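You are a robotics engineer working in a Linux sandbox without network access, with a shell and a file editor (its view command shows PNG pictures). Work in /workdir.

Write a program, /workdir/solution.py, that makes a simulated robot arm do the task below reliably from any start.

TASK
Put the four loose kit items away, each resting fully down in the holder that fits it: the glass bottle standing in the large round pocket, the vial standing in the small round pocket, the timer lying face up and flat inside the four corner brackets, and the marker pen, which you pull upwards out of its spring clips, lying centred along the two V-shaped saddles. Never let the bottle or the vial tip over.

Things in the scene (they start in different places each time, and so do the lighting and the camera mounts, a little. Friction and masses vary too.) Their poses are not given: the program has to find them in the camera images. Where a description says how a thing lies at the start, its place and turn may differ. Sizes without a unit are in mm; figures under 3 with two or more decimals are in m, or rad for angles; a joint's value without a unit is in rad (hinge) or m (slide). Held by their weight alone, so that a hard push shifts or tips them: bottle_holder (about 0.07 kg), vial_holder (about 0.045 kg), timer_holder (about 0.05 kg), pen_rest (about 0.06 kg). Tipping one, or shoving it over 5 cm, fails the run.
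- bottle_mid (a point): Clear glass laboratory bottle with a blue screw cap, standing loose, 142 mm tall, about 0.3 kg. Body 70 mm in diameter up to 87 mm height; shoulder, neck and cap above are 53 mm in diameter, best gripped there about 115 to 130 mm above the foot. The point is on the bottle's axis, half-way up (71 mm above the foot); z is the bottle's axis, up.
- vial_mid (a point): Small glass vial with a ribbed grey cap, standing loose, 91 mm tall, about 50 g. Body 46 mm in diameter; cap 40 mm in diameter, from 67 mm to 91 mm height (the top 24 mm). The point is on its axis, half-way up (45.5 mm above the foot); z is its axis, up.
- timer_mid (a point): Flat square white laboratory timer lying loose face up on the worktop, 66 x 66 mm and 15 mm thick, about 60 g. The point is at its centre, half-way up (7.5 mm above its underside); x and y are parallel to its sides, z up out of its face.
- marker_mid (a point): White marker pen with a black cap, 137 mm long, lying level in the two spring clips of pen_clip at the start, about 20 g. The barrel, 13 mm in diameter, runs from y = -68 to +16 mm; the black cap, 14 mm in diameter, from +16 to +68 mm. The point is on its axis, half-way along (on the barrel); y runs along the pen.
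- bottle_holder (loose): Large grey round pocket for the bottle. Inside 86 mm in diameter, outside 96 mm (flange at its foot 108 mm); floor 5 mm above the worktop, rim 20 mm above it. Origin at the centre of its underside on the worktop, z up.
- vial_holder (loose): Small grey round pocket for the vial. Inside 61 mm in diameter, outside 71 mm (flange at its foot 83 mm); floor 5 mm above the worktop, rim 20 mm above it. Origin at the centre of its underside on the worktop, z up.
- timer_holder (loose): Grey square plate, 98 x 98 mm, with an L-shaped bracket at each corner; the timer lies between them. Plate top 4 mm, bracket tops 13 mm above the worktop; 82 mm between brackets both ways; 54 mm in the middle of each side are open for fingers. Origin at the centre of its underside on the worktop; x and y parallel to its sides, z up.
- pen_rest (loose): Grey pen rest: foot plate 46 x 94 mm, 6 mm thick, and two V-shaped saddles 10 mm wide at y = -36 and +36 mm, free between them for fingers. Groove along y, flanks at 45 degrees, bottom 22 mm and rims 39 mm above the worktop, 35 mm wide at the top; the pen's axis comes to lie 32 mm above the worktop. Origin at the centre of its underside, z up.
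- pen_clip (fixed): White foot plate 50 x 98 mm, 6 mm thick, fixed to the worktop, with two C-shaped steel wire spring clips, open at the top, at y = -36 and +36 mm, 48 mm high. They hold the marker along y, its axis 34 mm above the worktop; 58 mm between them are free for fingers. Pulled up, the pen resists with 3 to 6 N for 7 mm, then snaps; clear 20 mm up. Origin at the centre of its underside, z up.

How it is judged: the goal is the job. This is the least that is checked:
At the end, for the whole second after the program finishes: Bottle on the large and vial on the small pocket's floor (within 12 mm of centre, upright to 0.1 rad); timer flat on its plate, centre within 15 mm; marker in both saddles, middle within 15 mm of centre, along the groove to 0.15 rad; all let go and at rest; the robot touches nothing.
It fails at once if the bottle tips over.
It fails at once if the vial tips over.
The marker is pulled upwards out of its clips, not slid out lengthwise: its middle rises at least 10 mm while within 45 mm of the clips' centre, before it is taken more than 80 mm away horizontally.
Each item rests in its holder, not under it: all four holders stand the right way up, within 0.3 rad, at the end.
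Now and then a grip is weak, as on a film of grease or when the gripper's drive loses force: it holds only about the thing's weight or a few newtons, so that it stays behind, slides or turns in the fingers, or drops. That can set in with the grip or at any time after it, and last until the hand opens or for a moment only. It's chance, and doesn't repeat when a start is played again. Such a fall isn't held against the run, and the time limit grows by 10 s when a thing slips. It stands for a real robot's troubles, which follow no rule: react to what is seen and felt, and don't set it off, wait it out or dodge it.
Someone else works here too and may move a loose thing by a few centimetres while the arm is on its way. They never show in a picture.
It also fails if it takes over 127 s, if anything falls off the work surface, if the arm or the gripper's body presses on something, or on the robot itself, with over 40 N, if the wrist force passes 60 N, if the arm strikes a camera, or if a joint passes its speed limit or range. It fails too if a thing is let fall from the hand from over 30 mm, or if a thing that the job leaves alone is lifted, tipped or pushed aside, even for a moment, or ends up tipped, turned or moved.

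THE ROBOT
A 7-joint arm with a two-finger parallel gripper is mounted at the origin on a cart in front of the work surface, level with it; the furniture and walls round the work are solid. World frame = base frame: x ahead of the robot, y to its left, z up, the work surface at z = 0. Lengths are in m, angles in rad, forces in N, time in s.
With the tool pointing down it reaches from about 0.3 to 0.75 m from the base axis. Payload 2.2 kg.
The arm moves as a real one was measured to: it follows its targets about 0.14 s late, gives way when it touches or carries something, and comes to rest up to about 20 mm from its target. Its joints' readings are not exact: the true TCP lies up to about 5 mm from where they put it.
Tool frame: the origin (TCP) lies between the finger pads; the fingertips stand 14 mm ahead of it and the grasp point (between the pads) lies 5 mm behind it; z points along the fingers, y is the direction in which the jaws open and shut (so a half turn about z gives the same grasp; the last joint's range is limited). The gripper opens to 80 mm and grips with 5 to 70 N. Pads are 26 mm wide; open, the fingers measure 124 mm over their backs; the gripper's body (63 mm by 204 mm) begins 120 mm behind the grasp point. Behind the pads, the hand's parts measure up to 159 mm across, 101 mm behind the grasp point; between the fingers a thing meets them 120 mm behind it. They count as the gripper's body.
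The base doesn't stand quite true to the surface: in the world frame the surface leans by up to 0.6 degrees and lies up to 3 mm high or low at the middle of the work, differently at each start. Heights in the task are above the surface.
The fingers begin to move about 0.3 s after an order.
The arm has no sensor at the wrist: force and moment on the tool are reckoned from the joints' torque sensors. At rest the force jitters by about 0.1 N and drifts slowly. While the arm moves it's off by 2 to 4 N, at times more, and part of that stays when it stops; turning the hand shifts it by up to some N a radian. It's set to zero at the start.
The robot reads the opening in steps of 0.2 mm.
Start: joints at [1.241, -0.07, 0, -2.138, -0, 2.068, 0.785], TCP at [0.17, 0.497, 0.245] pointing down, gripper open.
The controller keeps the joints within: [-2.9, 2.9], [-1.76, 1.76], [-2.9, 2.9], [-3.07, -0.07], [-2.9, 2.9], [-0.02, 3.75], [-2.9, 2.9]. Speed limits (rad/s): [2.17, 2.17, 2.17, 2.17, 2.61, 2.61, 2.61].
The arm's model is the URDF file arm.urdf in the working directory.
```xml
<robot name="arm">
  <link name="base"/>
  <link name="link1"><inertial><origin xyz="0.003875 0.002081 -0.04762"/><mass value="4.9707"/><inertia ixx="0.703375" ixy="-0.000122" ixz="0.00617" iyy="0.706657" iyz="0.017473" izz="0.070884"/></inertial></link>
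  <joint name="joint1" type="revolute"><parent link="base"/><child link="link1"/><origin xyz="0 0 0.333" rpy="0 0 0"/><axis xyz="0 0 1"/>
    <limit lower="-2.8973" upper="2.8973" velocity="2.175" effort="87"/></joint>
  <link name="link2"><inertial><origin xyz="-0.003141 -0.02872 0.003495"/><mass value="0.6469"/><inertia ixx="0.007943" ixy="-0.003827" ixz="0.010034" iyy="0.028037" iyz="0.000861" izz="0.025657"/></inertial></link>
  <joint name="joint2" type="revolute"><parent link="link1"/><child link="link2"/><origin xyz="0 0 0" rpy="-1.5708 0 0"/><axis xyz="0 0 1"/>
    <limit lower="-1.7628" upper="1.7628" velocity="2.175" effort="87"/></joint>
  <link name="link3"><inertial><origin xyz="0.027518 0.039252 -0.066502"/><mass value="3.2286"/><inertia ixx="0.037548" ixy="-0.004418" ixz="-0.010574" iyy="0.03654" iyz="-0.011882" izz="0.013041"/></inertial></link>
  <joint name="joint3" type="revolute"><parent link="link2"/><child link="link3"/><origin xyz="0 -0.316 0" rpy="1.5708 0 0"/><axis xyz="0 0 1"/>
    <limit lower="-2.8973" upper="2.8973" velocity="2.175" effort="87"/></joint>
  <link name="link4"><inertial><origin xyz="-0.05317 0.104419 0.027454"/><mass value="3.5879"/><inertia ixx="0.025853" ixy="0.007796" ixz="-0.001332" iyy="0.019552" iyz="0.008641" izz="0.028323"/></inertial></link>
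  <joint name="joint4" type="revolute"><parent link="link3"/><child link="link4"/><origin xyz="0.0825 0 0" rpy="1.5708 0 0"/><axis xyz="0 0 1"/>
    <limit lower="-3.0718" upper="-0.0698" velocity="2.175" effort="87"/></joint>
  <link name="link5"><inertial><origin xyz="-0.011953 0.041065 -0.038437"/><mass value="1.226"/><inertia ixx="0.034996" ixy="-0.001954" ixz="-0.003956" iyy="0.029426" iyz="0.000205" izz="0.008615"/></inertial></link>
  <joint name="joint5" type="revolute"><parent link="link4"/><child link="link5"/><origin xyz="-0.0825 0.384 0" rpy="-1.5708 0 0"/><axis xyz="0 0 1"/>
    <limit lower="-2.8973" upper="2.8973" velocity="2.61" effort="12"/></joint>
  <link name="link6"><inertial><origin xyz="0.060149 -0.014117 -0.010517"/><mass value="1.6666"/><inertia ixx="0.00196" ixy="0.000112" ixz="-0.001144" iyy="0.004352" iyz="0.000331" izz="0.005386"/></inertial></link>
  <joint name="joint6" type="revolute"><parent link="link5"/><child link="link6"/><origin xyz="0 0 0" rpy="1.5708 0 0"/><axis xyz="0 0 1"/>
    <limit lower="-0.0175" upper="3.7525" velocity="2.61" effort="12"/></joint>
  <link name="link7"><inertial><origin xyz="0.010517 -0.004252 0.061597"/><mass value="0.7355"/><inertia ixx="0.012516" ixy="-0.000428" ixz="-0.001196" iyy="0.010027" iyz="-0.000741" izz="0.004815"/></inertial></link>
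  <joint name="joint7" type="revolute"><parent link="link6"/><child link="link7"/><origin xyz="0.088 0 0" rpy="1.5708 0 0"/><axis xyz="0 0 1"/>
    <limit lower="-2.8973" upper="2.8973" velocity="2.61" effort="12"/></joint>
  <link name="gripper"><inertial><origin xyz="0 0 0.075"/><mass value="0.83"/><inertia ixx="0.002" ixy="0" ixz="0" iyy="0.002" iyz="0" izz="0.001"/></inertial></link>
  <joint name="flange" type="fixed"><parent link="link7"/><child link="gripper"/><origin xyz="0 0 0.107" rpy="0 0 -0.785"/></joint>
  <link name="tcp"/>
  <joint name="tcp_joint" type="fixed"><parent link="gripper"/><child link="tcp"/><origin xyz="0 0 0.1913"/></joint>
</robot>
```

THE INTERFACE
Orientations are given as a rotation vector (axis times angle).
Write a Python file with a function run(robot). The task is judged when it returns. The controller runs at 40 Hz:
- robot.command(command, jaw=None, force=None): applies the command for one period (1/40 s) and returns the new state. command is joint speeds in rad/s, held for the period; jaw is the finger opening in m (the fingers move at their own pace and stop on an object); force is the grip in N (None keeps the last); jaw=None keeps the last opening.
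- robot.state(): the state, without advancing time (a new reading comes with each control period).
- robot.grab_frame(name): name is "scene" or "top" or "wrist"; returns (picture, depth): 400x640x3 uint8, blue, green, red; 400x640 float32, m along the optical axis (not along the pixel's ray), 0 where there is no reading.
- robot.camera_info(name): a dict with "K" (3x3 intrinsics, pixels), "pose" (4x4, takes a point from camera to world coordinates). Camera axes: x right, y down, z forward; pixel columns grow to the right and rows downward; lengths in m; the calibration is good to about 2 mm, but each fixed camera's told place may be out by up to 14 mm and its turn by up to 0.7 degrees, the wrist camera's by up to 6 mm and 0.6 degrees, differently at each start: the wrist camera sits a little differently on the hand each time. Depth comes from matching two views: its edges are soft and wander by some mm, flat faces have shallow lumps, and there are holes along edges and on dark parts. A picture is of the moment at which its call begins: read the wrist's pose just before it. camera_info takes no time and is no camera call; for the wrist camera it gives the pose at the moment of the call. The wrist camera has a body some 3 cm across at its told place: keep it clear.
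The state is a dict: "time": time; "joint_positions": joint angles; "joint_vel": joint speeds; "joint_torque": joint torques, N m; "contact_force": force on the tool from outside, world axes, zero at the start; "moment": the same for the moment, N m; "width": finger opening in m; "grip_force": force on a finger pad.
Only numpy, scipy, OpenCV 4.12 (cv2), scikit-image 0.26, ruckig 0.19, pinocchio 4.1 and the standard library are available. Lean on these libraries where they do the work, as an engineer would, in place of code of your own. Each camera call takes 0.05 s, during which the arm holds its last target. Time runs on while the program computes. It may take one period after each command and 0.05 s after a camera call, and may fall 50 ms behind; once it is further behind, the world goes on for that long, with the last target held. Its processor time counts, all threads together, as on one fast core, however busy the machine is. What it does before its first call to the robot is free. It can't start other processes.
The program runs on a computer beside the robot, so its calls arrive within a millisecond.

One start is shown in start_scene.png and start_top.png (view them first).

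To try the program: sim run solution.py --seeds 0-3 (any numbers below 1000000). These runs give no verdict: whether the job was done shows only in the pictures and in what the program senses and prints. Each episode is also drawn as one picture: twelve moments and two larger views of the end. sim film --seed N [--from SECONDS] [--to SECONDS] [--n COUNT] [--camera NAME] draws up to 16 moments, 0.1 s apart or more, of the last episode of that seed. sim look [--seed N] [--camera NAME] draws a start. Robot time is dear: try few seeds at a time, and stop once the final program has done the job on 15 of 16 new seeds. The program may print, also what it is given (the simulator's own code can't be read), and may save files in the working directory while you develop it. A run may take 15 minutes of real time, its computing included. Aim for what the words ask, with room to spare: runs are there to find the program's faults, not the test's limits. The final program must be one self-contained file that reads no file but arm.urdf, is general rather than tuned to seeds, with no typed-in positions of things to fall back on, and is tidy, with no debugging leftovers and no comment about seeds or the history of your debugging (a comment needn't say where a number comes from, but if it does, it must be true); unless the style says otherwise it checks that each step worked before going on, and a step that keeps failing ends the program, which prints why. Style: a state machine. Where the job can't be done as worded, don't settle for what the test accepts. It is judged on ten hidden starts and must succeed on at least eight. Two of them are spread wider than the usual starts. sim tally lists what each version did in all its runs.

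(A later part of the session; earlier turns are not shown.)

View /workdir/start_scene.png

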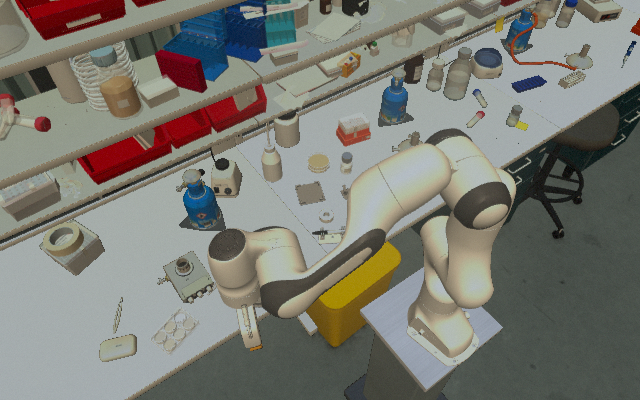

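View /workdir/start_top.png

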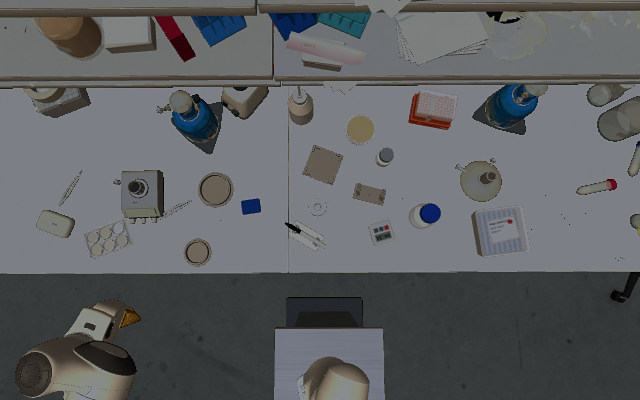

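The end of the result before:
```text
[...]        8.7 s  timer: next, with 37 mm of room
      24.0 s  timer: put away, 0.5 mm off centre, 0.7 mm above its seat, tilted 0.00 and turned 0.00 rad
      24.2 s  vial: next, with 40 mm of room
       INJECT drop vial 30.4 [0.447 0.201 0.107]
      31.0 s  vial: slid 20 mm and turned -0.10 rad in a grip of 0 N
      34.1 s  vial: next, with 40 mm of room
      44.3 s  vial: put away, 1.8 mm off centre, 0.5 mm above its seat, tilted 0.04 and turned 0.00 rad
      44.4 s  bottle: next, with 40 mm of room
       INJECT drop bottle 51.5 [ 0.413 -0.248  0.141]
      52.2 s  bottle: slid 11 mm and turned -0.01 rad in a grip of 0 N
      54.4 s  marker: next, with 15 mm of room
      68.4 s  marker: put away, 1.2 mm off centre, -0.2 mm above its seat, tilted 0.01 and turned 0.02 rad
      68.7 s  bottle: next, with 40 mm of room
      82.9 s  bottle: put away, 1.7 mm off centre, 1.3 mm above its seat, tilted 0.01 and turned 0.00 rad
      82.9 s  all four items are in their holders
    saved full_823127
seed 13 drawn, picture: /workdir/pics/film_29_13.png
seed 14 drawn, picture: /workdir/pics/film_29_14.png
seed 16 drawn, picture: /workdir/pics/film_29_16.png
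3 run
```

```bash
cd /workdir; python - <<'E'
import sys;sys.path.insert(0,'dev')
from ed import Ed
e=Ed('solution.py');R,B=e.R,e.B
B("    def set_down(self):","    def release(self):",'''    def set_down(self):
        arm, grip = self.arm, self.grip
        if arm.pose()[2] - grip.depth_below() - grip.start.bench < 0.003:
            return State.RELEASE    # it has slid down to the bench already
        grip.tolerate()
        spot, then = self.bare_spot(), State.RELEASE
        if self.sightings:          # its holder will do, if that is nearer
            holder = self.over_holder(self.aligned(self.item.holder))
            if np.linalg.norm(holder[:2] - arm.goal[:2]) < np.linalg.norm(spot[:2] - arm.goal[:2]):
                spot, then = holder, State.LOWER
        arrived = np.allclose(spot, arm.goal) or self.convey(spot, 0.002, grip.failing)
        if arrived and then is State.LOWER:
            return then
        if not grip.lost():
            arm.descend(grip.start.bench + max(grip.hang - 0.004, TIP - 0.002), NEAR, 5, grip.lost)
        return State.RELEASE

''')
e.save()
E
cat solution.py | sed -n 1,620p
```

```bash
cd /workdir; sed -n '621,$p' solution.py | head -c 29000; awk 'length>120{print FILENAME": "FNR}' solution.py
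```

```text
"""Put the bottle, the vial, the timer and the marker away in their holders.

Things are found by matching their shapes to height maps from the wrist camera:
first in a survey of the bench, then close up before every grasp and placement.
A state machine (class Job) does the work and checks each step.

A hand pose is (x, y, z, yaw, lean) of the TCP, with the fingers pointing down
but for a lean about the jaws' axis. Units are m, rad, N and s.
"""
import itertools
from collections import Counter
from dataclasses import dataclass, replace
from enum import Enum, auto

import cv2
import numpy as np
import pinocchio as pin
from ruckig import InputParameter, Ruckig, Trajectory
from scipy.optimize import least_squares
from scipy.spatial import cKDTree
from scipy.spatial.transform import Rotation

cv2.setNumThreads(1)

URDF = "arm.urdf"
DT = 1 / 40
TIP = 0.014                 # fingertips ahead of the TCP
PAD = 0.013                 # half the width of a pad
OPEN = 0.080
REACH = (0.30, 0.76)        # from the base axis, fingers pointing down
TWIST = (-1.8, 3.35)        # hand yaw less bearing that keeps the last joint in range


class Failure(Exception):
    """The job cannot go on."""


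def wrap(angle, period=2 * np.pi):
    return (angle + period / 2) % period - period / 2


def turn(angle):
    c, s = np.cos(angle), np.sin(angle)
    return np.array([[c, -s], [s, c]])


def hand_rotation(pose):
    """Tool-to-world rotation matrix of a hand pose, or of an array of them."""
    yaw, lean = pose[..., 3], pose[..., 4]
    return Rotation.from_euler("ZXY", np.stack([yaw, np.full_like(yaw, np.pi), lean], -1)).as_matrix()


def at_height(pose, z):
    return np.r_[pose[:2], z, pose[3:]]


# ------------------------------------------------------------------ the kit

@dataclass(frozen=True)
class Item:
    name: str
    holder: str
    height: float       # underside to top
    width: float        # between the pads
    opening: float      # of the jaws on the way in and out
    force: float        # of the grip
    tips: float         # fingertips above the underside, when gripped
    seat: float         # underside above the bench, when in the holder
    stand_off: float    # how far back from the holder the hand waits, so that the camera sees past the item
    play: float         # how far off the holder's centre still counts as put away


ITEMS = (
    Item("marker", "pen_rest", 0.013, 0.013, 0.034, 50, -0.012, 0.0255, 0.075, 0.008),
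    Item("timer", "timer_holder", 0.015, 0.066, OPEN, 35, 0.004, 0.004, 0.080, 0.011),
    Item("vial", "vial_holder", 0.091, 0.040, OPEN, 30, 0.068, 0.005, 0.085, 0.009),
    Item("bottle", "bottle_holder", 0.142, 0.053, OPEN, 50, 0.110, 0.005, 0.108, 0.009),
)
TALL = ("bottle", "vial")
HOLDERS = {item.holder: item.name for item in ITEMS}

MAP = ((0.25, -0.58), (0.85, 0.58))     # corners of the surveyed area
CELL = 0.002            # of a height map
YAW_STEP = np.pi / 60


class Shape:
    """The outline of a thing and the heights that a map shows on and around it.

    half is a radius, or the half length and half width. parts(u, v) takes
    coordinates along and across the thing, in mm, and lists (region, lowest
    height, highest height, role). The role is "own" for the thing's surface,
    "inside" for surface that an item may cover, and "around" for places where
    the thing is not. A ridge is matched by its height above its surroundings.
    least is the lowest score of a match that counts as having found the thing.
    """

    def __init__(self, half, height, period, parts, least=0.3, ridge=False):
        self.least = least
        self.half, self.height, self.period, self.ridge = np.atleast_1d(half), height, period, ridge
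        self.radius = float(np.linalg.norm(self.half))
        self.margin = int((self.radius + 0.014) / CELL)
        size = 2 * self.margin + 1
        fine = (np.indices((2 * size, 2 * size)) - size + 0.5) * CELL * 500
        self.templates = []
        for k in range(max(1, round(period / YAW_STEP))):
            u, v = np.tensordot(turn(-k * YAW_STEP), fine, 1)
            regions = [cv2.resize(p[0].astype(np.float32), (size, size), interpolation=cv2.INTER_AREA)
                       for p in parts(u, v)]
            self.templates.append([r / r.sum() for r in regions])
        self.bands = [(low / 1000, high / 1000, role) for _, low, high, role in parts(u, v)]

    def covers(self, xy, place, grow=0.0):
        """Which of the points lie within the outline, grown all round."""
        local = (xy - place.xy) @ turn(place.yaw)
        if len(self.half) == 1:
            return np.hypot(local[..., 0], local[..., 1]) < self.radius + grow
        return (np.abs(local) < self.half + grow).all(-1)

    def solid(self, place, grow=0.0):
        """Points that fill the thing, from the bench up to its top."""
        spans = np.resize(self.half, 2) + grow
        u, v = (np.linspace(-s, s, int(s / 0.004) + 2) for s in spans)
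        xy = np.stack(np.meshgrid(u, v), -1).reshape(-1, 2) @ turn(place.yaw).T + place.xy
        xy = xy[self.covers(xy, place, grow + 0.001)]
        return columns(np.c_[xy, np.full(len(xy), place.top)]) + [0, 0, place.bench]


def columns(tops, step=0.012):
    """The points, each repeated downwards as far as the bench."""
    below = tops[None] - np.arange(0, tops[:, 2].max(initial=step), step)[:, None, None] * [0, 0, 1]
    return below[below[..., 2] > 0]


def between(value, low, high):
    return (value > low) & (value < high)


def cap_parts(radius, top):
    def parts(u, v):
        r = np.hypot(u, v)
        return [(r < radius, top - 7, top + 26, "own"),
                (between(r, radius + 1, radius + 10), -10, top - 7, "around")]
    return parts


def pocket_parts(radius):
    def parts(u, v):
        r = np.hypot(u, v) - radius
        return [(between(r, 0, 5), 11, 26, "own"),
                (r < -3, 2.5, 10, "inside"),
                (between(r, 7, 12), -10, 11, "around"),
                (between(r, 13, 19), -10, 2.5, "around")]
    return parts


def timer_parts(u, v):
    far = np.maximum(abs(u), abs(v))
    return [(far < 33, 11, 32, "own"), (between(far, 34, 41), -10, 11, "around")]


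def plate_parts(u, v):
    far, near = np.maximum(abs(u), abs(v)), np.minimum(abs(u), abs(v))
    return [(between(far, 41, 46) & (near > 27), 7.5, 17, "own"),
            (between(far, 41, 49) & (near < 24), 2, 7.5, "own"),
            (far < 38, 2, 7.5, "inside"),
            (between(far, 51, 59), -10, 2, "around")]


def marker_parts(u, v):
    u, v = abs(u), abs(v)
    return [((u < 68) & (v < 5), 6, 70, "own"),
            ((u < 68) & between(v, 8, 14) & ~between(u, 24, 48), -10, 6, "around"),
            (between(u, 69, 79) & (v < 7), -10, 6, "around")]


def rest_parts(u, v):
    u, v = abs(u), abs(v)
    return [(between(u, 31, 41) & (v < 17), 14, 45, "own"),
            ((u < 27) & between(v, 10, 23), 3, 11, "own"),
            ((u < 27) & (v < 10), 3, 11, "inside"),
            ((u < 56) & between(v, 9, 32) & ((u > 49) | (v > 25)), -10, 3, "around")]


SHAPES = {
    "marker": Shape((0.0685, 0.007), 0.013, np.pi, marker_parts, least=0.35, ridge=True),
    "bottle": Shape(0.035, 0.142, 0, cap_parts(26.5, 142)),
    "vial": Shape(0.023, 0.091, 0, cap_parts(20, 91)),
    "timer": Shape((0.033, 0.033), 0.015, np.pi / 2, timer_parts, least=0.58),
    "bottle_holder": Shape(0.054, 0.020, 0, pocket_parts(43)),
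    "vial_holder": Shape(0.0415, 0.020, 0, pocket_parts(30.5)),
    "timer_holder": Shape((0.049, 0.049), 0.013, np.pi / 2, plate_parts),
    "pen_rest": Shape((0.047, 0.023), 0.039, np.pi, rest_parts, least=0.42),
}
CLIP = Shape((0.049, 0.025), 0.048, 0, lambda u, v: [])


@dataclass
class Place:
    """Where a thing was seen."""
    xy: np.ndarray
    yaw: float
    top: float          # above the bench
    bench: float        # z of the bench there
    score: float = 0.0  # of the match, up to 1
    tilt: float = 0.0   # of its top


# --------------------------------------------------------------- perception

def fit_plane(points, tolerances):
    """z = a x + b y + c through the points, dropping outliers ever more strictly."""
    design = np.c_[points[:, :2], np.ones(len(points))].astype(float)
    plane = np.array([0, 0, np.median(points[:, 2])])
    for tolerance in tolerances:
        near = np.abs(design @ plane - points[:, 2]) < tolerance
        if near.sum() > 10:
            plane = np.linalg.lstsq(design[near], points[near, 2], rcond=None)[0]
    return plane


def unproject(depth, K, transform):
    rows, cols = np.indices(depth.shape, dtype=np.float32)
    fx, fy, cx, cy = np.float32([K[0, 0], K[1, 1], K[0, 2], K[1, 2]])
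    return cv2.transform(cv2.merge([(cols - cx) / fx * depth, (rows - cy) / fy * depth, depth]), transform[:3])


def sound_depth(depth, jump):
    """Pixels with a reading that is not smeared across an edge (jump is a share of the depth)."""
    kernel = np.ones((3, 3), np.uint8)
    nearest = cv2.erode(np.where(depth > 0, depth, np.float32(10)), kernel)
    return (depth > 0) & (cv2.dilate(depth, kernel) - nearest < jump * depth)


def grown(mask, pixels):
    return cv2.dilate(mask.astype(np.uint8), np.ones((2 * pixels + 1,) * 2, np.uint8)) > 0


def peak_shift(before, peak, after):
    """Where the parabola through three equally spaced samples has its top."""
    bend = before - 2 * peak + after
    return float(np.clip((before - after) / (2 * bend), -0.5, 0.5)) if bend < 0 else 0.0


@dataclass
class Shot:
    """What the wrist camera delivered, and the hand at that moment."""
    image: np.ndarray
    depth: np.ndarray
    tool: np.ndarray
    width: float


class View:
    """A depth image as points (x, y, height above the bench), with a mask of the good ones."""

    def __init__(self, points, good, noise, image=None):
        self.points, self.good, self.image = points, good, image
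        sample = points[::5, ::5][good[::5, ::5]]
        sample = sample[(np.abs(sample[:, 2]) < 0.015 + 5 * noise) & (sample[:, 0] > REACH[0])]
        if len(sample) < 200:
            raise Failure("the camera does not see the bench")
        self.plane = fit_plane(sample, noise * np.array([7, 4, 3, 2]))
        self.points[..., 2] -= cv2.transform(points, np.r_[self.plane[:2], 0, self.plane[2]][None])

    def on(self, shape, place, grow, low, high):
        """Pixels within a thing's outline and a range of heights."""
        mask = between(self.points[..., 2], low, high)
        mask[mask] = shape.covers(self.points[mask][:, :2], place, grow)
        return mask


class HeightMap:
    """Heights above the bench on a grid, NaN where nothing was seen."""

    def __init__(self, views, low, high):
        self.origin = np.asarray(low, float)
        size = np.ceil((np.asarray(high) - self.origin) / CELL).astype(int)
        layers = np.full((len(views), *size), np.nan, np.float32)
        for layer, view in zip(layers, views):
            x, y, z = cv2.split(view.points)
            i, j = (np.rint((c - np.float32(o)) / CELL).astype(int) for c, o in zip((x, y), self.origin))
            keep = view.good & between(i, -1, size[0]) & between(j, -1, size[1]) & (z > -0.01)
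            np.fmax.at(layer.reshape(-1), i[keep] * size[1] + j[keep], z[keep])
        middle = np.isfinite(layers).sum(0) // 2
        self.heights = np.take_along_axis(np.sort(layers, 0), middle[None], 0)[0]
        self.xy = np.moveaxis(np.indices(size), 0, -1) * CELL + self.origin
        self.plane = np.mean([view.plane for view in views], 0)

    def filled(self):
        """This map with the tops spread a little, which a distant camera sees patchy and rounded off."""
        spread = cv2.dilate(np.nan_to_num(self.heights, nan=-1), cv2.getStructuringElement(cv2.MORPH_ELLIPSE, (5, 5)))
        self.heights = np.where(spread > -1, spread, np.float32("nan"))
        return self

    def ridges(self, ceiling):
        """Narrow raised things below a ceiling, scaled so that each is 10 mm high whatever it lies on."""
        heights = np.where(self.heights < ceiling, self.heights, np.float32("nan"))
        wide, narrow, speck = (cv2.getStructuringElement(cv2.MORPH_ELLIPSE, (n, n)) for n in (21, 11, 5))
        whole = cv2.morphologyEx(np.nan_to_num(heights), cv2.MORPH_CLOSE, speck)
        rise = heights - cv2.morphologyEx(whole, cv2.MORPH_OPEN, wide)
        return 0.010 * rise / np.maximum(cv2.dilate(np.nan_to_num(rise), narrow), 0.010)

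    def match(self, shape, allowed, occupied=False, stride=2, ceiling=1.0):
        """The best place for a shape with its centre on an allowed cell.

        A cell at the right height counts for the shape, one at a wrong height
        against it, and an unseen one not at all.
        """
        heights = self.ridges(ceiling) if shape.ridge else self.heights
        evidence = {}
        for k, (low, high, role) in enumerate(shape.bands):
            if not (occupied and role == "inside"):
                right = between(heights, low, high)
                cells = (right & (role != "around")).astype(np.float32) - (np.isfinite(heights) & ~right)
                evidence[k] = cv2.GaussianBlur(cells, (0, 0), 1.0)
        full = sum(shape.bands[k][2] != "around" for k in evidence)
        count = len(shape.templates)
        peaks = {}

        def peak(step):
            if step % count not in peaks:
                score = sum(cv2.filter2D(cells, -1, shape.templates[step % count][k], borderType=cv2.BORDER_CONSTANT)
                            for k, cells in evidence.items()) / full
                i, j = np.add(np.unravel_index(np.where(allowed, score, -9)[1:-1, 1:-1].argmax(),
                                               np.subtract(score.shape, 2)), 1)
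                shift = [peak_shift(*score[i - 1:i + 2, j]), peak_shift(*score[i, j - 1:j + 2])]
                peaks[step % count] = float(score[i, j]), self.xy[i, j] + np.multiply(shift, CELL)
            return peaks[step % count]

        best = max(range(0, count, stride), key=lambda s: peak(s)[0])
        best = max(range(best - stride + 1, best + stride), key=lambda s: peak(s)[0])
        score, xy = peak(best)
        yaw = (best + peak_shift(peak(best - 1)[0], score, peak(best + 1)[0])) * YAW_STEP
        return Place(xy, yaw, shape.height, float(self.plane @ [*xy, 1]), score)

    def match_item(self, shape, allowed, stride=2):
        """The best place for an item, with the height and the slope of its top."""
        place = self.match(shape, allowed, stride=stride)
        if shape.ridge and place.score < 0.45:      # it may lie on the bench against something taller
            lying = self.match(shape, allowed, stride=stride, ceiling=shape.height + 0.005)
            place = max(place, lying, key=lambda p: p.score)
        low, high, _ = shape.bands[0]
        on = shape.covers(self.xy, place, -0.004) & between(self.heights, low, high)
        if on.sum() < 20:
            return replace(place, score=0.0)
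        points = np.c_[(self.xy[on] - place.xy) @ turn(place.yaw), self.heights[on]]
        if shape.ridge:
            points[:, 1] = 0
        plane = fit_plane(points, (0.03, 0.008, 0.004, 0.002))
        return replace(place, top=float(plane[2]), tilt=float(np.hypot(*plane[:2])))


class WristCamera:
    def __init__(self, arm):
        self.arm = arm
        info = arm.robot.camera_info("wrist")
        self.K = info["K"]
        self.mount = np.linalg.inv(arm.tool()) @ info["pose"]

    def shoot(self):
        self.arm.read()
        tool, width = self.arm.tool(), self.arm.width
        image, depth = self.arm.robot.grab_frame("wrist")
        self.arm.read()
        return Shot(image, depth, tool, width)

    def view(self, shot):
        """What a shot shows apart from the fingers."""
        in_tool = unproject(shot.depth, self.K, self.mount)
        x, y, z = cv2.split(in_tool)
        beyond_pad = np.abs(y) - shot.width / 2
        fingers = (np.abs(x) < PAD + 0.005) & (z < TIP + 0.003) & between(beyond_pad, -0.003, 0.012 + 0.35 * (TIP - z))
        fingers |= (np.abs(x) < 0.03) & (z < -0.08)
        good = sound_depth(shot.depth, 0.05) & ~grown(fingers & (shot.depth > 0), 3)
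        return View(cv2.transform(in_tool, shot.tool[:3]), good, 0.00075, shot.image)

    def project(self, points, shift):
        seen = (points - self.mount[:3, 3] - shift) @ self.mount[:3, :3] @ self.K.T
        return seen[:, :2] / seen[:, 2:]

    def calibrate(self, shots):
        """Shift the camera's told place until the open fingertips are where it sees them.

        The orange fingers are dark in blue, and the bench is bright in one shot or another.
        Returns the shift, or None if the fingertips cannot be made out.
        """
        blue = cv2.GaussianBlur(np.max([s.image[..., 0] for s in shots], 0).astype(np.float32), (0, 0), 0.7)
        marks = np.array([[x, side * OPEN / 2, TIP] for side in (-1, 1) for x in (PAD, 0)])
        corners = np.rint(self.project(marks[::2], 0)).astype(int)
        seen = []
        for side, (col, row) in zip((-1, 1), corners):
            patch = blue[row - 20:row + 50, col - 25:col + 26][:, ::side]
            level = cv2.threshold(patch.astype(np.uint8), 0, 1, cv2.THRESH_OTSU)[0]
            level = (np.median(patch[patch <= level]) + np.median(patch[patch > level])) / 2
            _, labels = cv2.connectedComponents((patch < level).astype(np.uint8))
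            top = min((labels == 1 + np.bincount(labels.ravel())[1:].argmax()).any(1).argmax(), 40)
            drop = -np.gradient(patch[top + 9:top + 28], axis=1)
            edges = [k + peak_shift(*line[k - 1:k + 2]) for line, k in zip(drop, drop[:, 1:-1].argmax(1) + 1)]
            seen += [row - 20 + top - 0.5, col + side * (np.median(edges) - 25)]
        fit = least_squares(lambda shift: self.project(marks, shift)[range(4), [1, 0, 1, 0]] - seen, np.zeros(3))
        if np.linalg.norm(fit.x) > 0.012 or np.abs(fit.fun).max() > 2.5:
            return None
        self.mount[:3, 3] += fit.x
        return fit.x


class TopCamera:
    """Too coarse to grasp by, but it sees the shelves, and the bottle and the vial wherever the hand is."""

    def __init__(self, robot):
        self.robot = robot
        info = robot.camera_info("top")
        self.K, self.pose = info["K"], np.array(info["pose"])
        self.first = robot.grab_frame("top")[1]     # taken while the arm is out of the way

    def view(self, depth, ceiling=0.17):
        points = unproject(depth, self.K, self.pose)
        return View(points, sound_depth(depth, 0.03) & (points[..., 2] < ceiling), 0.004)

    def look(self):
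        return self.view(self.robot.grab_frame("top")[1])

    def calibrate(self, survey):
        """Move the camera's told pose until it sees the bench as the wrist camera's survey does."""
        a, b, c = self.view(self.first).plane - survey.plane
        level = np.eye(4)
        level[:3, :3], level[2, 3] = Rotation.from_rotvec([-b, a, 0]).as_matrix(), -c
        self.pose = level @ self.pose
        own = HeightMap([self.view(self.first)], *MAP).filled()
        wide, narrow = (cv2.GaussianBlur(np.clip(np.nan_to_num(m.heights), 0, 0.04), (0, 0), 2) for m in (own, survey))
        play = round(0.04 / CELL)
        scores = cv2.matchTemplate(wide, narrow[play:-play, play:-play], cv2.TM_CCOEFF)
        self.pose[:2, 3] -= np.subtract(np.unravel_index(scores.argmax(), scores.shape), play) * CELL

    def tall_things(self):
        """Points on everything tall in front of the robot, thinned to a 15 mm grid."""
        points = unproject(self.first, self.K, self.pose)[sound_depth(self.first, 0.03)]
        points = points[between(points[:, 0], REACH[0], 0.95) & (np.abs(points[:, 1]) < 0.7) & (points[:, 2] > 0.06)]
        points = np.vstack([points, points - [0, 0, 0.025]])    # shelves have a thickness
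        cells = np.rint(points / 0.015).astype(int) @ [1, 1000, 1000000]
        return points[np.unique(cells, return_index=True)[1]]


class Grip:
    """An item in the hand, and a watch on whether it stays as it was gripped."""

    def __init__(self, item, place, arm, camera):
        self.item, self.arm, self.camera = item, arm, camera
        shot = camera.shoot()
        view, pose = camera.view(shot), arm.pose()
        self.start, self.width = place, arm.width
        self.along = float(((place.xy - pose[:2]) @ turn(pose[3]))[0])  # the jaws centre it the other way
        self.hang = pose[2] - (place.bench + place.top - item.height)   # TCP above the underside
        self.slide = self.tilt = 0.0
        self.tolerated = np.zeros(2)
        self.least_force = 0.4 * item.force
        band = 0.005 + place.tilt * SHAPES[item.name].radius
        top = view.on(SHAPES[item.name], place, 0.003, place.top - band, place.top + band) & view.good
        self.pixels = top & ~grown(~top & (shot.depth > 0), 2)
        self.depth = shot.depth[self.pixels]
        self.points = unproject(shot.depth, camera.K, camera.mount)[self.pixels]
        self.last_look = arm.time

    def lost(self):
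        closed = self.arm.width < self.width - min(0.010, self.width / 2)
        return closed or self.slide > self.item.height - self.item.tips

    def weak(self):
        return self.arm.state["grip_force"] < self.least_force

    def shifted(self):
        return (np.abs([self.slide, self.tilt] - self.tolerated) > [0.005, 0.12]).any()

    def tolerate(self):
        """Accept the grip as it is now, and watch only for further slip."""
        self.tolerated = np.array([self.slide, self.tilt])
        self.least_force = 0.0

    def measure(self):
        """See how far the item has slid down and turned since it was gripped."""
        depth = self.camera.shoot().depth[self.pixels]
        self.last_look = self.arm.time
        sunk = (self.points[:, 2] - self.camera.mount[2, 3]) * (depth / self.depth - 1)
        valid = depth > 0
        if valid.sum() > 30:
            x = self.points[valid, 0] - self.along
            slope, _, slide = fit_plane(np.c_[x, 0 * x, sunk[valid]], (0.02, 0.008, 0.004))
            self.slide, self.tilt = float(np.clip(slide, -0.02, 0.04)), float(np.arctan(slope))

    def failing(self):
        """Check the grip by feel, and five times a second by sight."""
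        if self.lost() or self.weak():
            return True
        if self.arm.time - self.last_look > 0.14:
            self.measure()
        return self.shifted()

    def droop(self):
        """How far the item's lowest edge hangs below the middle of its underside."""
        return SHAPES[self.item.name].half[0] * np.sin(min(self.start.tilt + abs(self.tilt), 1.5))

    def depth_below(self):
        """The item's lowest point, below the TCP."""
        return self.hang + self.slide + self.droop()

    def pose_over(self, xy, yaw, lowest):
        """The hand pose that brings the item's centre over xy and its lowest point to a given z."""
        return np.r_[xy - turn(yaw)[:, 0] * self.along, lowest + self.depth_below(), yaw, self.arm.goal[4]]

    def place(self):
        """Where the item is now."""
        pose, bench = self.arm.pose(), self.start.bench
        top = pose[2] - self.hang - self.slide + self.item.height - bench
        return Place(pose[:2] + turn(pose[3])[:, 0] * self.along, pose[3], top, bench)

    def spheres(self):
        """Spheres (x, y, z, radius) that stand for the item, in the frame of a hand that does not lean."""
        shape = SHAPES[self.item.name]
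        radius = min(shape.half.min(), shape.height / 2)
        if shape.period:
            u, v = (np.linspace(radius - h, h - radius, int(h / radius)) for h in shape.half)
            spheres = [(a, b, -radius, radius) for a in u for b in v]
        else:
            spheres = [(0, 0, -z, radius) for z in np.linspace(radius, shape.height - radius, 4)]
            spheres += [(*(0.7 * radius * turn(a)[0]), -0.3 * radius, 0.3 * radius) for a in np.arange(8) * np.pi / 4]
        return np.array(spheres) + [self.along, 0, self.depth_below(), 0]


# ------------------------------------------------------------------- motion

@dataclass(frozen=True)
class Pace:
    speed: float
    accel: float
    spin: float


TRAVEL = Pace(0.38, 0.9, 1.6)
CARRY = Pace(0.20, 0.6, 1.1)
CARRY_TALL = Pace(0.13, 0.4, 1.0)
NEAR = Pace(0.08, 0.5, 0.8)
FEEL = Pace(0.025, 0.3, 0.5)


def progress(distance, pace, angle=0.0):
    """A smooth run from 0 to 1, one value a period, over a distance and a turn."""
    length = max(abs(distance), abs(angle) * pace.speed / pace.spin, 1e-4)
    task, result = InputParameter(1), Trajectory(1)
    task.current_position, task.target_position = [0], [length]
    task.max_velocity, task.max_acceleration, task.max_jerk = [pace.speed], [pace.accel], [8 * pace.accel]
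    Ruckig(1).calculate(task, result)
    times = np.linspace(0, result.duration, int(result.duration / DT) + 2)
    return np.array([result.at_time(t)[0][0] for t in times]) / length


class Arm:
    """Tracks hand poses, making up for the joints' friction and lag."""

    # An approximate model of the arm's own impedance controller, checked against recorded motion.
    JOINT_STIFFNESS = np.diag([40, 30, 50, 25, 35, 25, 10.0])
    JOINT_DAMPING = np.diag([4.5, 6, 5.5, 5.5, 3, 2, 1.0])
    FLANGE_STIFFNESS = np.array([400] * 3 + [15] * 3)
    FLANGE_DAMPING = np.array([37] * 3 + [2] * 3)
    FRICTION = np.array([1.0, 1.35, 0.9, 0.7, 1.0, 0.45, 0.4])
    LAG = 0.09
    SPEED_LIMIT = 0.75 * np.array([2.17] * 4 + [2.61] * 3)
    SOLVED = [0, 1, 3, 4, 5, 6]     # the third joint stays put, which keeps the elbow up

    def __init__(self, robot):
        self.model = pin.buildModelFromUrdf(URDF)
        self.data = self.model.createData()
        self.tcp, self.flange = self.model.getFrameId("tcp"), self.model.getFrameId("gripper")
        self.robot = robot
        self.read()
        self.sent = self.joints.copy()      # the controller's target
        self.goal = np.zeros(5)
        self.restart()

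    def read(self, state=None):
        self.state = state or self.robot.state()
        self.time, self.width = self.state["time"], self.state["width"]
        self.joints = np.array(self.state["joint_positions"])

    def restart(self):
        """Take where the arm is as where it should be."""
        self.goal = self.pose()
        self.wanted, self.expected = self.joints.copy(), self.joints.copy()
        self.integral = np.zeros(7)
        self.stepped = self.time - DT

    def tool(self):
        pin.framesForwardKinematics(self.model, self.data, self.joints)
        return self.data.oMf[self.tcp].homogeneous.copy()

    def pose(self):
        tool = self.tool()
        yaw = np.arctan2(tool[0, 1], -tool[1, 1])
        lean = np.arcsin(tool[:2, 2] @ turn(yaw)[:, 0])
        return np.r_[tool[:3, 3], self.goal[3] + wrap(yaw - self.goal[3]), lean]

    def solve(self, pose):
        target, q = pin.SE3(hand_rotation(pose), pose[:3].copy()), self.wanted.copy()
        for _ in range(3):
            jacobian = pin.computeFrameJacobian(self.model, self.data, q, self.tcp, pin.LOCAL)
            pin.framesForwardKinematics(self.model, self.data, q)
            q[self.SOLVED] += np.linalg.solve(jacobian[:, self.SOLVED],
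                                              pin.log6(self.data.oMf[self.tcp].actInv(target)).vector)
        if (q < self.model.lowerPositionLimit + 0.02).any() or (q > self.model.upperPositionLimit - 0.02).any():
            raise Failure(f"the hand cannot reach {pose.round(3)}")
        return q

    def send(self, target, **jaws):
        speeds = (target - self.sent) / DT
        speeds /= max(1.0, np.abs(speeds / self.SPEED_LIMIT).max())
        self.sent = self.sent + speeds * DT
        self.read(self.robot.command(speeds, **jaws))

    def step(self, pose):
        """One control period towards a pose."""
```

```text
        elapsed = max(self.time - self.stepped, DT)
        self.stepped = self.time
        self.expected += (self.wanted - self.expected) * (1 - np.exp(-elapsed / (self.LAG + DT / 2)))
        wanted = self.solve(pose)
        speed = (wanted - self.wanted) / elapsed
        self.goal, self.wanted = pose, wanted
        error = self.expected - self.joints
        self.integral = np.clip(self.integral + 2.5 * error * DT, -0.05, 0.05)
        jacobian = pin.computeFrameJacobian(self.model, self.data, wanted, self.flange, pin.LOCAL_WORLD_ALIGNED)
        stiffness = self.JOINT_STIFFNESS + jacobian.T * self.FLANGE_STIFFNESS @ jacobian
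        damping = self.JOINT_DAMPING + jacobian.T * self.FLANGE_DAMPING @ jacobian
        torque = damping @ speed + 0.8 * self.FRICTION * np.tanh((speed + 5 * error) / 0.025)
        self.send(wanted - self.LAG * speed + np.linalg.solve(stiffness, torque) + 0.5 * error + self.integral)

    def follow(self, path, stop=None):
        """Follow a path, one pose a period. False if stop() cut it short."""
        self.read()
        index = 0
        while index < len(path) - 1:
            before = self.time
            self.step(path[index])
            if stop and stop():
                return False
            index += int(np.clip(round((self.time - before) / DT), 1, 3))
        self.step(path[-1])
        return True

    def settle(self, tolerance=0.0012, patience=0.8, stop=None):
        """Wait for the hand to come to rest at its goal. False if stop() came first."""
        deadline = self.time + patience
        while self.time < deadline:
            self.step(self.goal)
            if stop and stop():
                return False
            if (np.linalg.norm(self.pose()[:3] - self.goal[:3]) < tolerance
                    and np.abs(self.state["joint_vel"]).max() < 0.04):
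                break
        return True

    def line(self, pose, pace, stop=None):
        change = pose - self.goal
        run = progress(np.linalg.norm(change[:3]), pace, np.abs(change[3:]).max())
        return self.follow(self.goal + run[:, None] * change, stop)

    def relax(self):
        """Stay put and stop pushing."""
        self.send(self.joints)
        self.restart()

    def descend(self, z, pace, limit, stop=None):
        """Go straight down to z. True if the hand met something on the way, or stop() fired."""
        forces = [self.state["contact_force"][2]]
        for _ in range(3):
            self.step(self.goal)
            forces.append(self.state["contact_force"][2])
        free = np.mean(forces)

        def met():
            forces.append(self.state["contact_force"][2])
            return np.mean(forces[-3:]) - free > limit or bool(stop and stop())

        if self.line(at_height(self.goal, z), pace, met) and self.settle(stop=met):
            return False
        self.relax()
        return True

    def jaws(self, width, force=None, wait=True):
        """Order an opening and wait until the fingers are there or have stopped on something."""
        self.send(self.sent, jaw=width, force=force)
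        start, widths = self.time, []
        while wait and self.time - start < 2.0 and abs(self.width - width) > 0.0015:
            self.send(self.sent)
            widths.append(self.width)
            if self.time - start > 0.6 and np.ptp(widths[-6:]) < 0.0003:
                break


# ----------------------------------------------------------------- planning

TURN_COST = 0.004       # clearance worth giving up to turn the hand a radian less


def hand_spheres(opening):
    """Spheres (x, y, z, radius) in the tool frame that stand for the hand, the camera and the wrist."""
    fingers = [(0, side * (opening / 2 + out), z, radius) for side in (-1, 1) for out, z, radius in
               ((0.004, 0.002, 0.012), (0.008, -0.016, 0.014), (0.011, -0.036, 0.016),
                (0.015, -0.058, 0.019), (0.019, -0.082, 0.021), (0.020, -0.106, 0.022))]
    body = [(0, y, z, 0.034) for y in np.linspace(-0.072, 0.072, 5) for z in (-0.155, -0.185)]
    camera = [(0.072, -0.023, -0.175, 0.028), (0.05, 0, -0.19, 0.028)]
    wrist = [(0, 0, z, 0.05) for z in (-0.23, -0.27, -0.31, -0.34)]
    return np.array(fingers + body + camera + wrist)


class Obstacles:
    """Distances from the hand, and from what it holds, to a set of points."""

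    FAR = 0.04

    def __init__(self, points):
        self.tree = cKDTree(points, balanced_tree=False, compact_nodes=False)

    def gaps(self, poses, spheres):
        centres = poses[:, None, :3] + spheres[:, :3] @ hand_rotation(poses).transpose(0, 2, 1)
        distance, _ = self.tree.query(centres, distance_upper_bound=spheres[:, 3].max() + self.FAR)
        return np.minimum(distance - spheres[:, 3], self.FAR).min(1)

    def load_clearance(self, poses, grip):
        return self.gaps(poses * [1, 1, 1, 1, 0], grip.spheres())

    def clearance(self, poses, opening, grip=None):
        gaps = self.gaps(poses, hand_spheres(opening))
        return np.minimum(gaps, self.load_clearance(poses, grip)) if grip else gaps

    def beneath(self, poses, grip):
        """The clearance that a gripped item would have on the bench below each pose."""
        landed = poses * [1, 1, 0, 1, 1] + [0, 0, grip.start.bench + grip.depth_below(), 0, 0]
        return self.load_clearance(landed, grip)


def route(start, goal, height, curve, pace):
    """Poses, one a period: to a height, along a curve of xy points, and to the goal's height."""
    arc = np.r_[0, np.linalg.norm(np.diff(curve, axis=0), axis=1).cumsum()] + np.linspace(0, 1e-9, len(curve))
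    twists = [pose[3] - np.arctan2(pose[1], pose[0]) for pose in (start, goal)]
    angle = max(abs(twists[1] - twists[0]), 3 * abs(goal[4] - start[4]))
    rise, fall = height - start[2], goal[2] - height
    up, across, down = progress(rise, pace), progress(arc[-1], pace, angle), progress(fall, pace)
    across_from = np.argmax(abs(rise) * (1 - up) < 0.015)
    down_from = across_from + np.argmax(max(arc[-1], 0.1 * angle) * (1 - across) < 0.02)
    ticks = np.arange(max(len(up), across_from + len(across), down_from + len(down)))
    up, across, down = (run[np.clip(ticks - begin, 0, len(run) - 1)]
                        for run, begin in ((up, 0), (across, across_from), (down, down_from)))
    x, y = (np.interp(across * arc[-1], arc, c) for c in curve.T)
    return np.c_[x, y, start[2] + rise * up + fall * down,
                 np.arctan2(y, x) + twists[0] + (twists[1] - twists[0]) * across,
                 start[4] + (goal[4] - start[4]) * across]


def curves(start, goal):
    """Smooth ways between two points, from straight to well bent."""
    chord = goal - start
    side = turn(np.pi / 2) @ chord / max(np.linalg.norm(chord), 0.2)
    s = np.linspace(0, 1, 40)[:, None]
    for a, b in itertools.product((0, -0.07, 0.07, -0.15, 0.15, -0.28, 0.28), repeat=2):
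        yield start + s * chord + 3 * s * (1 - s) * (a * (1 - s) + b * s) * side


class Bench:
    """What is known of the bench: where the kit is, and what else stands in the way."""

    def __init__(self):
        self.places = {}
        self.clip = None
        self.clutter = None
        self.edge = None            # x of the bench's front edge

    def find_kit(self, heights):
        """Find the whole kit in a survey. Returns the names of the things that were not seen."""
        reachable = between(np.linalg.norm(heights.xy, axis=-1), *REACH)
        missing = []
        for name, shape in SHAPES.items():
            if name in HOLDERS:
                allowed = reachable & ~CLIP.covers(heights.xy, self.clip, 0.01)
                place = heights.match(shape, allowed, stride=4)
                if place.score < 0.5:
                    allowed &= np.linalg.norm(heights.xy - self.places[HOLDERS[name]].xy, axis=-1) < 0.06
                    place = max(place, heights.match(shape, allowed, occupied=True, stride=4), key=lambda p: p.score)
            else:
                place = heights.match_item(shape, reachable, stride=3)
            if place.score < shape.least:
                missing.append(name)
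                if name not in HOLDERS:
                    break
            else:
                self.places[name] = place
                if name == "marker" and self.clip is None:      # it starts in its clips
                    self.clip = replace(place, top=CLIP.height)
        return missing

    def map_clutter(self, heights, tall):
        """Keep, as points, whatever stands on the bench or hangs over it and is not part of the kit."""
        self.edge = heights.xy[np.isfinite(heights.heights).mean(1) > 0.2, 0, 0].min()
        tops = cv2.dilate(cv2.medianBlur(np.nan_to_num(heights.heights), 3), np.ones((3, 3), np.uint8))
        seen = np.dstack([heights.xy, tops])[1::3, 1::3].reshape(-1, 3)
        seen = seen[(seen[:, 2] > 0.0045) & ~CLIP.covers(seen[:, :2], self.clip, 0.01)]
        for name, place in self.places.items():
            seen = seen[~SHAPES[name].covers(seen[:, :2], place, 0.014)]
        surveyed = np.isfinite(heights.heights)[::5, ::5]
        distance, _ = cKDTree(heights.xy[::5, ::5][surveyed]).query(tall[:, :2], distance_upper_bound=0.012)
        tall = tall[np.isinf(distance) | (tall[:, 2] > 0.17)]
        for name in TALL:
            tall = tall[~SHAPES[name].covers(tall[:, :2], self.places[name], 0.045) | (tall[:, 2] > 0.17)]
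        seen = columns(seen)
        seen[:, 2] += seen[:, :2] @ heights.plane[:2] + heights.plane[2]
        self.clutter = np.vstack([seen, tall])

    def obstacles(self, without=()):
        parts = [SHAPES[name].solid(place) for name, place in self.places.items() if name not in without]
        if "clip" not in without:
            parts.append(CLIP.solid(self.clip))
        return Obstacles(np.vstack([self.clutter] + parts))

    def safe(self, xy):
        """Which points are in easy reach and back from the bench's front edge."""
        return (xy[..., 0] > self.edge + 0.045) & between(np.linalg.norm(xy, axis=-1), REACH[0] + 0.04, REACH[1] - 0.02)


class Planner:
    """Finds a path between two hand poses.

    It keeps clear of everything, and wide of the bottle and the vial, which may have
    been moved. A gripped item goes low and over bare bench, where a fall does least harm.
    Costs are in seconds.
    """

    CEILING = 0.30      # of the TCP

    def __init__(self, bench, opening, grip=None):
        self.bench, self.opening, self.grip = bench, opening, grip
        self.pace, self.height_cost = TRAVEL, 0
        if grip:
            self.pace, self.height_cost = (CARRY_TALL, 250) if grip.item.name in TALL else (CARRY, 40)
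        without = (grip.item.name,) if grip else ()
        self.obstacles = bench.obstacles(without)
        self.berth = Obstacles(np.vstack([SHAPES[name].solid(bench.places[name], 0.03)
                                          for name in TALL if name not in without]))
        self.stride = round(0.02 / (self.pace.speed * DT))     # between the poses that are checked
        self.needed = 0.0

    def clearance(self, poses):
        return self.obstacles.clearance(poses, self.opening, self.grip)

    def risk(self, path):
        poses = path[::self.stride]
        load = self.obstacles.load_clearance(poses, self.grip) if self.grip else np.full(len(poses), np.inf)
        if load.min() < self.needed:
            return np.inf
        hand = self.obstacles.clearance(poses, self.opening)
        if hand.min() < self.needed:
            return np.inf
        risk = np.sum(np.clip(1 - np.minimum(hand / 0.025, load / 0.013), 0, 1) ** 2)
        risk += 0.5 * np.sum(self.berth.clearance(poses, self.opening, self.grip) < 0.005)
        risk += 0.2 * np.sum(~self.bench.safe(poses[:, :2]))
        if self.grip:
            risk += 0.15 * np.sum(self.obstacles.beneath(poses, self.grip) < 0.008)
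        return risk * self.stride / 3

    def direct(self, start, goal):
        """The cheapest of the smooth paths, with its cost."""
        lowest = min(start[2], goal[2])
        rises = (0.012, 0.025, 0.04, 0.06, 0.08, 0.10, 0.125, 0.15, 0.18, 0.21, 0.24)
        heights = {start[2], goal[2], *(lowest + rise for rise in rises if lowest + rise < self.CEILING)}
        options = []
        for curve in curves(start[:2], goal[:2]):
            length = np.linalg.norm(np.diff(curve, axis=0), axis=1).sum()
            if not options or self.bench.safe(curve[6:-6]).all():
                options += [((length + abs(h - start[2]) + abs(h - goal[2])) / self.pace.speed
                             + self.height_cost * (h - lowest), h, curve) for h in heights]
        best = np.inf, None
        for tried, (cost, height, curve) in enumerate(sorted(options, key=lambda option: option[0])):
            if cost > best[0] or (best[1] is not None and tried > 150):
                break
            path = route(start, goal, height, curve, self.pace)
            best = min(best, (cost + self.risk(path), path), key=lambda option: option[0])
        return best

    def way_out(self, pose):
        """A level, straight path from a pose to a place where the hand can rise freely."""
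        best = np.inf, pose[None]
        for distance, bearing in [(0, 0), *itertools.product((0.05, 0.1, 0.16), np.arange(12) * np.pi / 6)]:
            path = pose + progress(distance, self.pace)[:, None] * np.r_[distance * turn(bearing)[:, 0], 0, 0, 0]
            shaft = np.linspace(path[-1], at_height(path[-1], self.CEILING), 12 * self.stride)
            best = min(best, (len(path) * DT + self.risk(np.vstack([path, shaft])), path), key=lambda option: option[0])
        return best[1]

    def plan(self, start, goal):
        self.needed = min(0.008, self.clearance(np.array([start, goal])).min() - 0.003)
        cost, path = self.direct(start, goal)
        if cost == np.inf or self.clearance(path[::self.stride]).min() < self.needed + 0.002:
            out, back = self.way_out(start), self.way_out(goal)[::-1]
            middle_cost, middle = self.direct(out[-1], back[0])
            if middle_cost + sum(len(leg) * DT + self.risk(leg) for leg in (out, back)) < cost:
                path = np.vstack([out, middle, back])
        if path is None:
            raise Failure(f"no clear way from {start[:3].round(3)} to {goal[:3].round(3)}")
        return path


def yaw_choices(shape, place):
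    """The hand yaws, within the last joint's range, that suit a thing."""
    period = shape.period or np.pi / 8
    bearing = np.arctan2(place.xy[1], place.xy[0])
    yaws = place.yaw + period * np.arange(-32, 32)
    return yaws[between(yaws - bearing, *TWIST)]


# -------------------------------------------------------- the state machine

class State(Enum):
    SURVEY = auto()     # find the kit
    CHOOSE = auto()     # settle on the next item and how to take it
    APPROACH = auto()   # hover over it and see exactly where it is
    GRASP = auto()
    LIFT = auto()
    CARRY = auto()      # to just short of its holder, and see exactly where that is
    ALIGN = auto()      # over the holder
    LOWER = auto()
    SET_DOWN = auto()   # the grip will not do: put the item on bare bench, to take it afresh
    RELEASE = auto()
    VERIFY = auto()     # see where the item has ended up
    DONE = auto()


@dataclass
class Grasp:
    """A way to take an item."""
    item: Item
    yaw: float
    lean: float
    shift: float    # of the hand from the item's centre, along the pads
    room: float     # the least clearance of the pick and the placement


class Job:
    # Wrist camera viewpoints that between them cover the bench as far as the arm reaches ahead.
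    VIEWPOINTS = ((0.38, 0.24), (0.52, 0.22), (0.46, 0.0), (0.52, -0.22), (0.38, -0.24))
    SURVEY_HEIGHT = 0.26
    HOVER = 0.03        # fingertips above an item, when looking at it
    MARGIN = 0.013      # between a carried item and what it passes over
    TRIES = 5

    def __init__(self, robot):
        self.arm = Arm(robot)
        self.camera = WristCamera(self.arm)
        self.top = TopCamera(robot)
        self.bench = Bench()
        self.places = self.bench.places
        self.todo = list(ITEMS)
        self.setbacks = Counter()
        self.state = State.SURVEY
        self.item = self.way = self.grip = None
        self.holder_lost = False
        self.sightings = 0      # of the holder in the same place, during this carry

    def run(self):
        while self.state is not State.DONE:
            self.state = getattr(self, self.state.name.lower())()
        self.say("all four items are in their holders")

    def say(self, text):
        print(f"{self.arm.time:6.1f} s  {text}")

    def setback(self, why, state):
        """Note a failed step and go on with the given state, unless it keeps failing."""
        name = self.item.name if self.item else "survey"
        self.setbacks[name, self.state] += 1
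        if self.setbacks[name, self.state] >= self.TRIES:
            raise Failure(f"{self.state.name} has failed {self.TRIES} times; {name}: {why}")
        self.say(f"{name}: {why}")
        return state

    # Seeing

    def look(self):
        """A view from the wrist, without the item in the hand."""
        view = self.camera.view(self.camera.shoot())
        if self.grip:
            held = self.grip.place()
            underside = held.top - self.item.height - self.grip.droop()
            view.good &= ~grown(view.on(SHAPES[self.item.name], held, 0.012, underside - 0.004, 1), 3)
        return view

    def match(self, name, view, within=0.07, occupied=False, coarse=False):
        """The best match for a thing near where it was last seen."""
        shape, last = SHAPES[name], self.places[name]
        span = within + (shape.margin + 2) * CELL
        heights = HeightMap([view], last.xy - span, last.xy + span)
        if coarse:
            heights = heights.filled()
        allowed = np.linalg.norm(heights.xy - last.xy, axis=-1) < within
        if name in HOLDERS:
            return heights.match(shape, allowed & ~CLIP.covers(heights.xy, self.bench.clip), occupied)
        return heights.match_item(shape, allowed)

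    def find(self, name, view, within=0.07):
        """Update a thing's place from a view. Returns how far it has moved, or None if it is not seen."""
        place = self.match(name, view, within)
        if place.score < SHAPES[name].least:
            return None
        moved = np.linalg.norm(place.xy - self.places[name].xy)
        if moved > 0.015:
            self.say(f"{name} is {moved * 1000:.0f} mm from where it was expected")
        self.places[name] = place
        return moved

    def check_tall_items(self):
        """See from above whether the bottle or the vial has been moved, before the hand goes past it."""
        view = self.top.look()
        self.arm.read()
        for name in TALL:
            if not (self.grip and name == self.item.name):
                place, last = self.match(name, view, coarse=True), self.places[name]
                moved = np.linalg.norm(place.xy - last.xy)
                if place.score > SHAPES[name].least and moved > 0.010:
                    self.say(f"{name} has been moved by {moved * 1000:.0f} mm")
                    self.places[name] = replace(last, xy=place.xy)

    def face_hidden(self, view):
        """Whether the item is the timer and its red button does not show."""
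        if self.item.name != "timer":
            return False
        face = view.on(SHAPES["timer"], self.places["timer"], 0, 0.01, 0.04) & view.good
        blue, green, red = view.image[face].astype(int).T
        return np.sum(red > 1.4 * np.maximum(blue, green)) < 20

    # Choosing poses

    def grasp_height(self, item, place):
        return place.bench + max(place.top - item.height + item.tips, 0.002) + TIP

    def hover_height(self, place):
        return place.bench + place.top + self.HOVER + TIP

    def room(self, item, place, lean):
        """The hand yaws that suit an item at a place, and the clearance of each."""
        at_clip = item.name == "marker" and place.top > 0.025
        holder = self.places[item.holder]
        in_holder = np.linalg.norm(place.xy - holder.xy) < 0.02
        obstacles = self.bench.obstacles([item.name] + ["clip"] * at_clip + [item.holder] * bool(in_holder))
        yaws = yaw_choices(SHAPES[item.name], place)
        levels = np.linspace(self.grasp_height(item, place), self.hover_height(place), 3)
        poses = np.array([[*place.xy, z, yaw, lean] for yaw in yaws for z in levels])
        return yaws, obstacles.clearance(poses, item.opening).reshape(len(yaws), -1).min(1)

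    def room_in_holder(self, item, lean):
        return self.room(item, replace(self.places[item.holder], top=item.seat + item.height), lean)

    def plan_grasp(self, item):
        """The best way to take an item.

        A bottle or a vial may be taken with the hand leaning, to keep the wrist off the
        shelves. A marker that has fallen against something may be taken off centre.
        """
        place, grasps = self.places[item.name], []
        ways = [(0.0, 0.0)]
        if item.name in TALL:
            ways += [(0.22, 0.0)]
        elif item.name == "marker" and place.top < 0.025:
            ways += [(0.0, shift) for shift in (-0.012, 0.012, -0.03, 0.03, -0.045, 0.045, -0.06, 0.06)]
        for lean, shift in ways:
            spot = replace(place, xy=place.xy + shift * turn(place.yaw)[:, 0])
            yaws, gaps = self.room(item, spot, lean)
            k = np.argmax(gaps - TURN_COST * np.abs(yaws - self.arm.goal[3]))
            gap = min(gaps[k], self.room_in_holder(item, lean)[1].max())
            grasps.append(Grasp(item, yaws[k], lean, float((spot.xy - place.xy) @ turn(yaws[k])[:, 0]), gap))
            if gap > (0.03 if item.name in TALL else 0.004):
                break
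        return max(grasps, key=lambda grasp: grasp.room - 0.02 * grasp.lean - 0.05 * abs(grasp.shift))

    def over_item(self, yaw):
        place = self.places[self.item.name]
        return np.r_[place.xy + self.way.shift * turn(yaw)[:, 0], self.hover_height(place), yaw, self.way.lean]

    def aligned(self, name):
        """The yaw nearest the hand's that suits a thing."""
        yaw, period = self.arm.goal[3], SHAPES[name].period
        return yaw + wrap(self.places[name].yaw - yaw, period) if period else yaw

    def over_holder(self, yaw):
        holder = self.places[self.item.holder]
        return self.grip.pose_over(holder.xy, yaw, holder.bench + holder.top + self.MARGIN)

    def stand_off_pose(self):
        """A pose just short of the holder, turned as the item will be put in, and if possible over bare bench."""
        item, poses, merits = self.item, [], []
        ups = (0, 0.03, 0.08, 0.14) + ((-self.places[item.holder].top,) if item.name in TALL else ())
        for yaw, gap in zip(*self.room_in_holder(item, self.way.lean)):
            for share, side, up in itertools.product((1, 0.6), (0, -0.03, 0.03), ups):
                poses.append(self.over_holder(yaw) + np.r_[turn(yaw) @ [-share * item.stand_off, side], up, 0, 0])
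                merits.append(gap - TURN_COST * abs(yaw - self.arm.goal[3])
                              - 0.03 * (1 - share) - 0.1 * abs(side) - 0.3 * up)
        poses, obstacles = np.array(poses), self.bench.obstacles((item.name,))
        merits += 3 * np.minimum(obstacles.clearance(poses, item.width, self.grip), 0.016)
        merits -= 0.012 * (obstacles.beneath(poses, self.grip) < 0.003) + 0.05 * ~self.bench.safe(poses[:, :2])
        return poses[np.argmax(merits)]

    def bare_spot(self):
        """The nearest pose from which the item can go straight down onto bare bench."""
        here = self.arm.goal
        steps = np.array(list(itertools.product(np.arange(-8, 9) * 0.015, repeat=2)))
        poses = here + np.c_[steps, np.zeros((len(steps), 3))]
        obstacles = self.bench.obstacles((self.item.name,))
        down = poses * [1, 1, 0, 1, 1] + [0, 0, self.grip.start.bench + max(self.grip.hang, TIP), 0, 0]
        gaps = np.minimum(obstacles.beneath(poses, self.grip), obstacles.clearance(down, self.item.opening))
        merits = 20 * np.minimum(gaps, 0.008) - np.linalg.norm(steps, axis=1) - 0.1 * ~self.bench.safe(poses[:, :2])
        return poses[np.argmax(merits)]

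    # Moving

    def travel(self, goal, opening):
        self.arm.jaws(opening, wait=False)
        self.arm.follow(Planner(self.bench, max(opening, self.arm.width)).plan(self.arm.goal, goal))
        self.arm.settle(0.003)

    def convey(self, goal, tolerance, stop):
        """Move the gripped item. False if stop() fires on the way."""
        path = Planner(self.bench, self.item.width, self.grip).plan(self.arm.goal, goal)
        return self.arm.follow(path, stop) and self.arm.settle(tolerance, stop=stop)

    def slipped(self):
        """Stop, see what has become of the grip, and return the state to go on with."""
        grip, arm = self.grip, self.arm
        arm.restart()
        arm.settle(0.004, 0.2)
        grip.measure()
        if grip.lost():
            return self.setback("slipped out of the fingers", State.RELEASE)
        if not grip.weak() and not grip.shifted():
            return self.setback("the grip faltered, but it has not moved", self.state)
        why = (f"slid {grip.slide * 1000:.0f} mm and turned {grip.tilt:.2f} rad in a grip of "
               f"{arm.state['grip_force']:.0f} N")
        if self.item.name == "marker" and abs(grip.tilt) < 0.6:
            if self.state is State.LIFT and grip.place().top - grip.start.top < 0.008:
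                return self.setback(f"{why}, and stayed behind", State.RELEASE)
            grip.tolerate()     # put down on the bench, it could roll away
            return self.setback(why, self.state)
        return self.setback(why, State.SET_DOWN)

    # The states

    def survey(self):
        viewpoints = self.VIEWPOINTS if self.arm.goal[1] > 0 else self.VIEWPOINTS[::-1]
        shots = []
        for xy in viewpoints:
            pose = np.r_[xy, self.SURVEY_HEIGHT, 0, 0]
            if self.item and not shots:
                self.travel(pose, OPEN)
            else:
                self.arm.line(pose, TRAVEL)
                self.arm.settle(0.01, 0.3)
            shots.append(self.camera.shoot())
        first = self.bench.clutter is None
        if first:
            shift = self.camera.calibrate(shots)
            if shift is None:
                return self.setback("cannot make out the fingertips", State.SURVEY)
            self.say(f"moved the wrist camera's told place by {np.round(shift * 1000, 1)} mm")
        heights = HeightMap([self.camera.view(shot) for shot in shots], *MAP)
        missing = self.bench.find_kit(heights)
        if missing:
            return self.setback(f"cannot see {', '.join(missing)} the right way up on the bench", State.SURVEY)
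        if first:
            self.top.calibrate(heights)
        self.bench.map_clutter(heights, self.top.tall_things())
        return State.CHOOSE

    def choose(self):
        """Take the first item with room to work; a cramped one waits for its neighbours to go."""
        if not self.todo:
            return State.DONE
        self.check_tall_items()
        ways = []
        for item in self.todo:
            ways.append(self.plan_grasp(item))
            if ways[-1].room > 0.012:
                break
        self.way = max(ways, key=lambda way: way.room)
        self.item = self.way.item
        if self.way.room < -0.004:
            return self.setback("no room for the hand at it or at its holder", State.SURVEY)
        self.say(f"{self.item.name}: next, with {self.way.room * 1000:.0f} mm of room")
        return State.APPROACH

    def approach(self):
        item = self.item
        self.travel(self.over_item(self.way.yaw), item.opening)
        for _ in range(3):
            view = self.look()
            moved = self.find(item.name, view)
            if moved is None:
                return self.setback("not where it was last seen", State.SURVEY)
            if moved > 0.015:
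                return self.setback("has been moved", State.CHOOSE)
            if self.face_hidden(view):
                return self.setback("its face does not show, and it cannot be turned over", State.SURVEY)
            self.arm.line(self.over_item(self.aligned(item.name)), NEAR)
            self.arm.settle(0.002)
            if moved < 0.006:
                return State.GRASP
        return self.setback("will not keep still", State.CHOOSE)

    def grasp(self):
        item, arm = self.item, self.arm
        place, hover = self.places[item.name], arm.goal
        z = self.grasp_height(item, place)
        arm.descend(z, NEAR, 6)
        if arm.pose()[2] > z + 0.005:
            problem = "the fingers met something on the way down"
        elif np.linalg.norm(self.match(item.name, self.look()).xy - place.xy) > 0.008:
            problem = "not between the fingers"
        else:
            arm.ja
```

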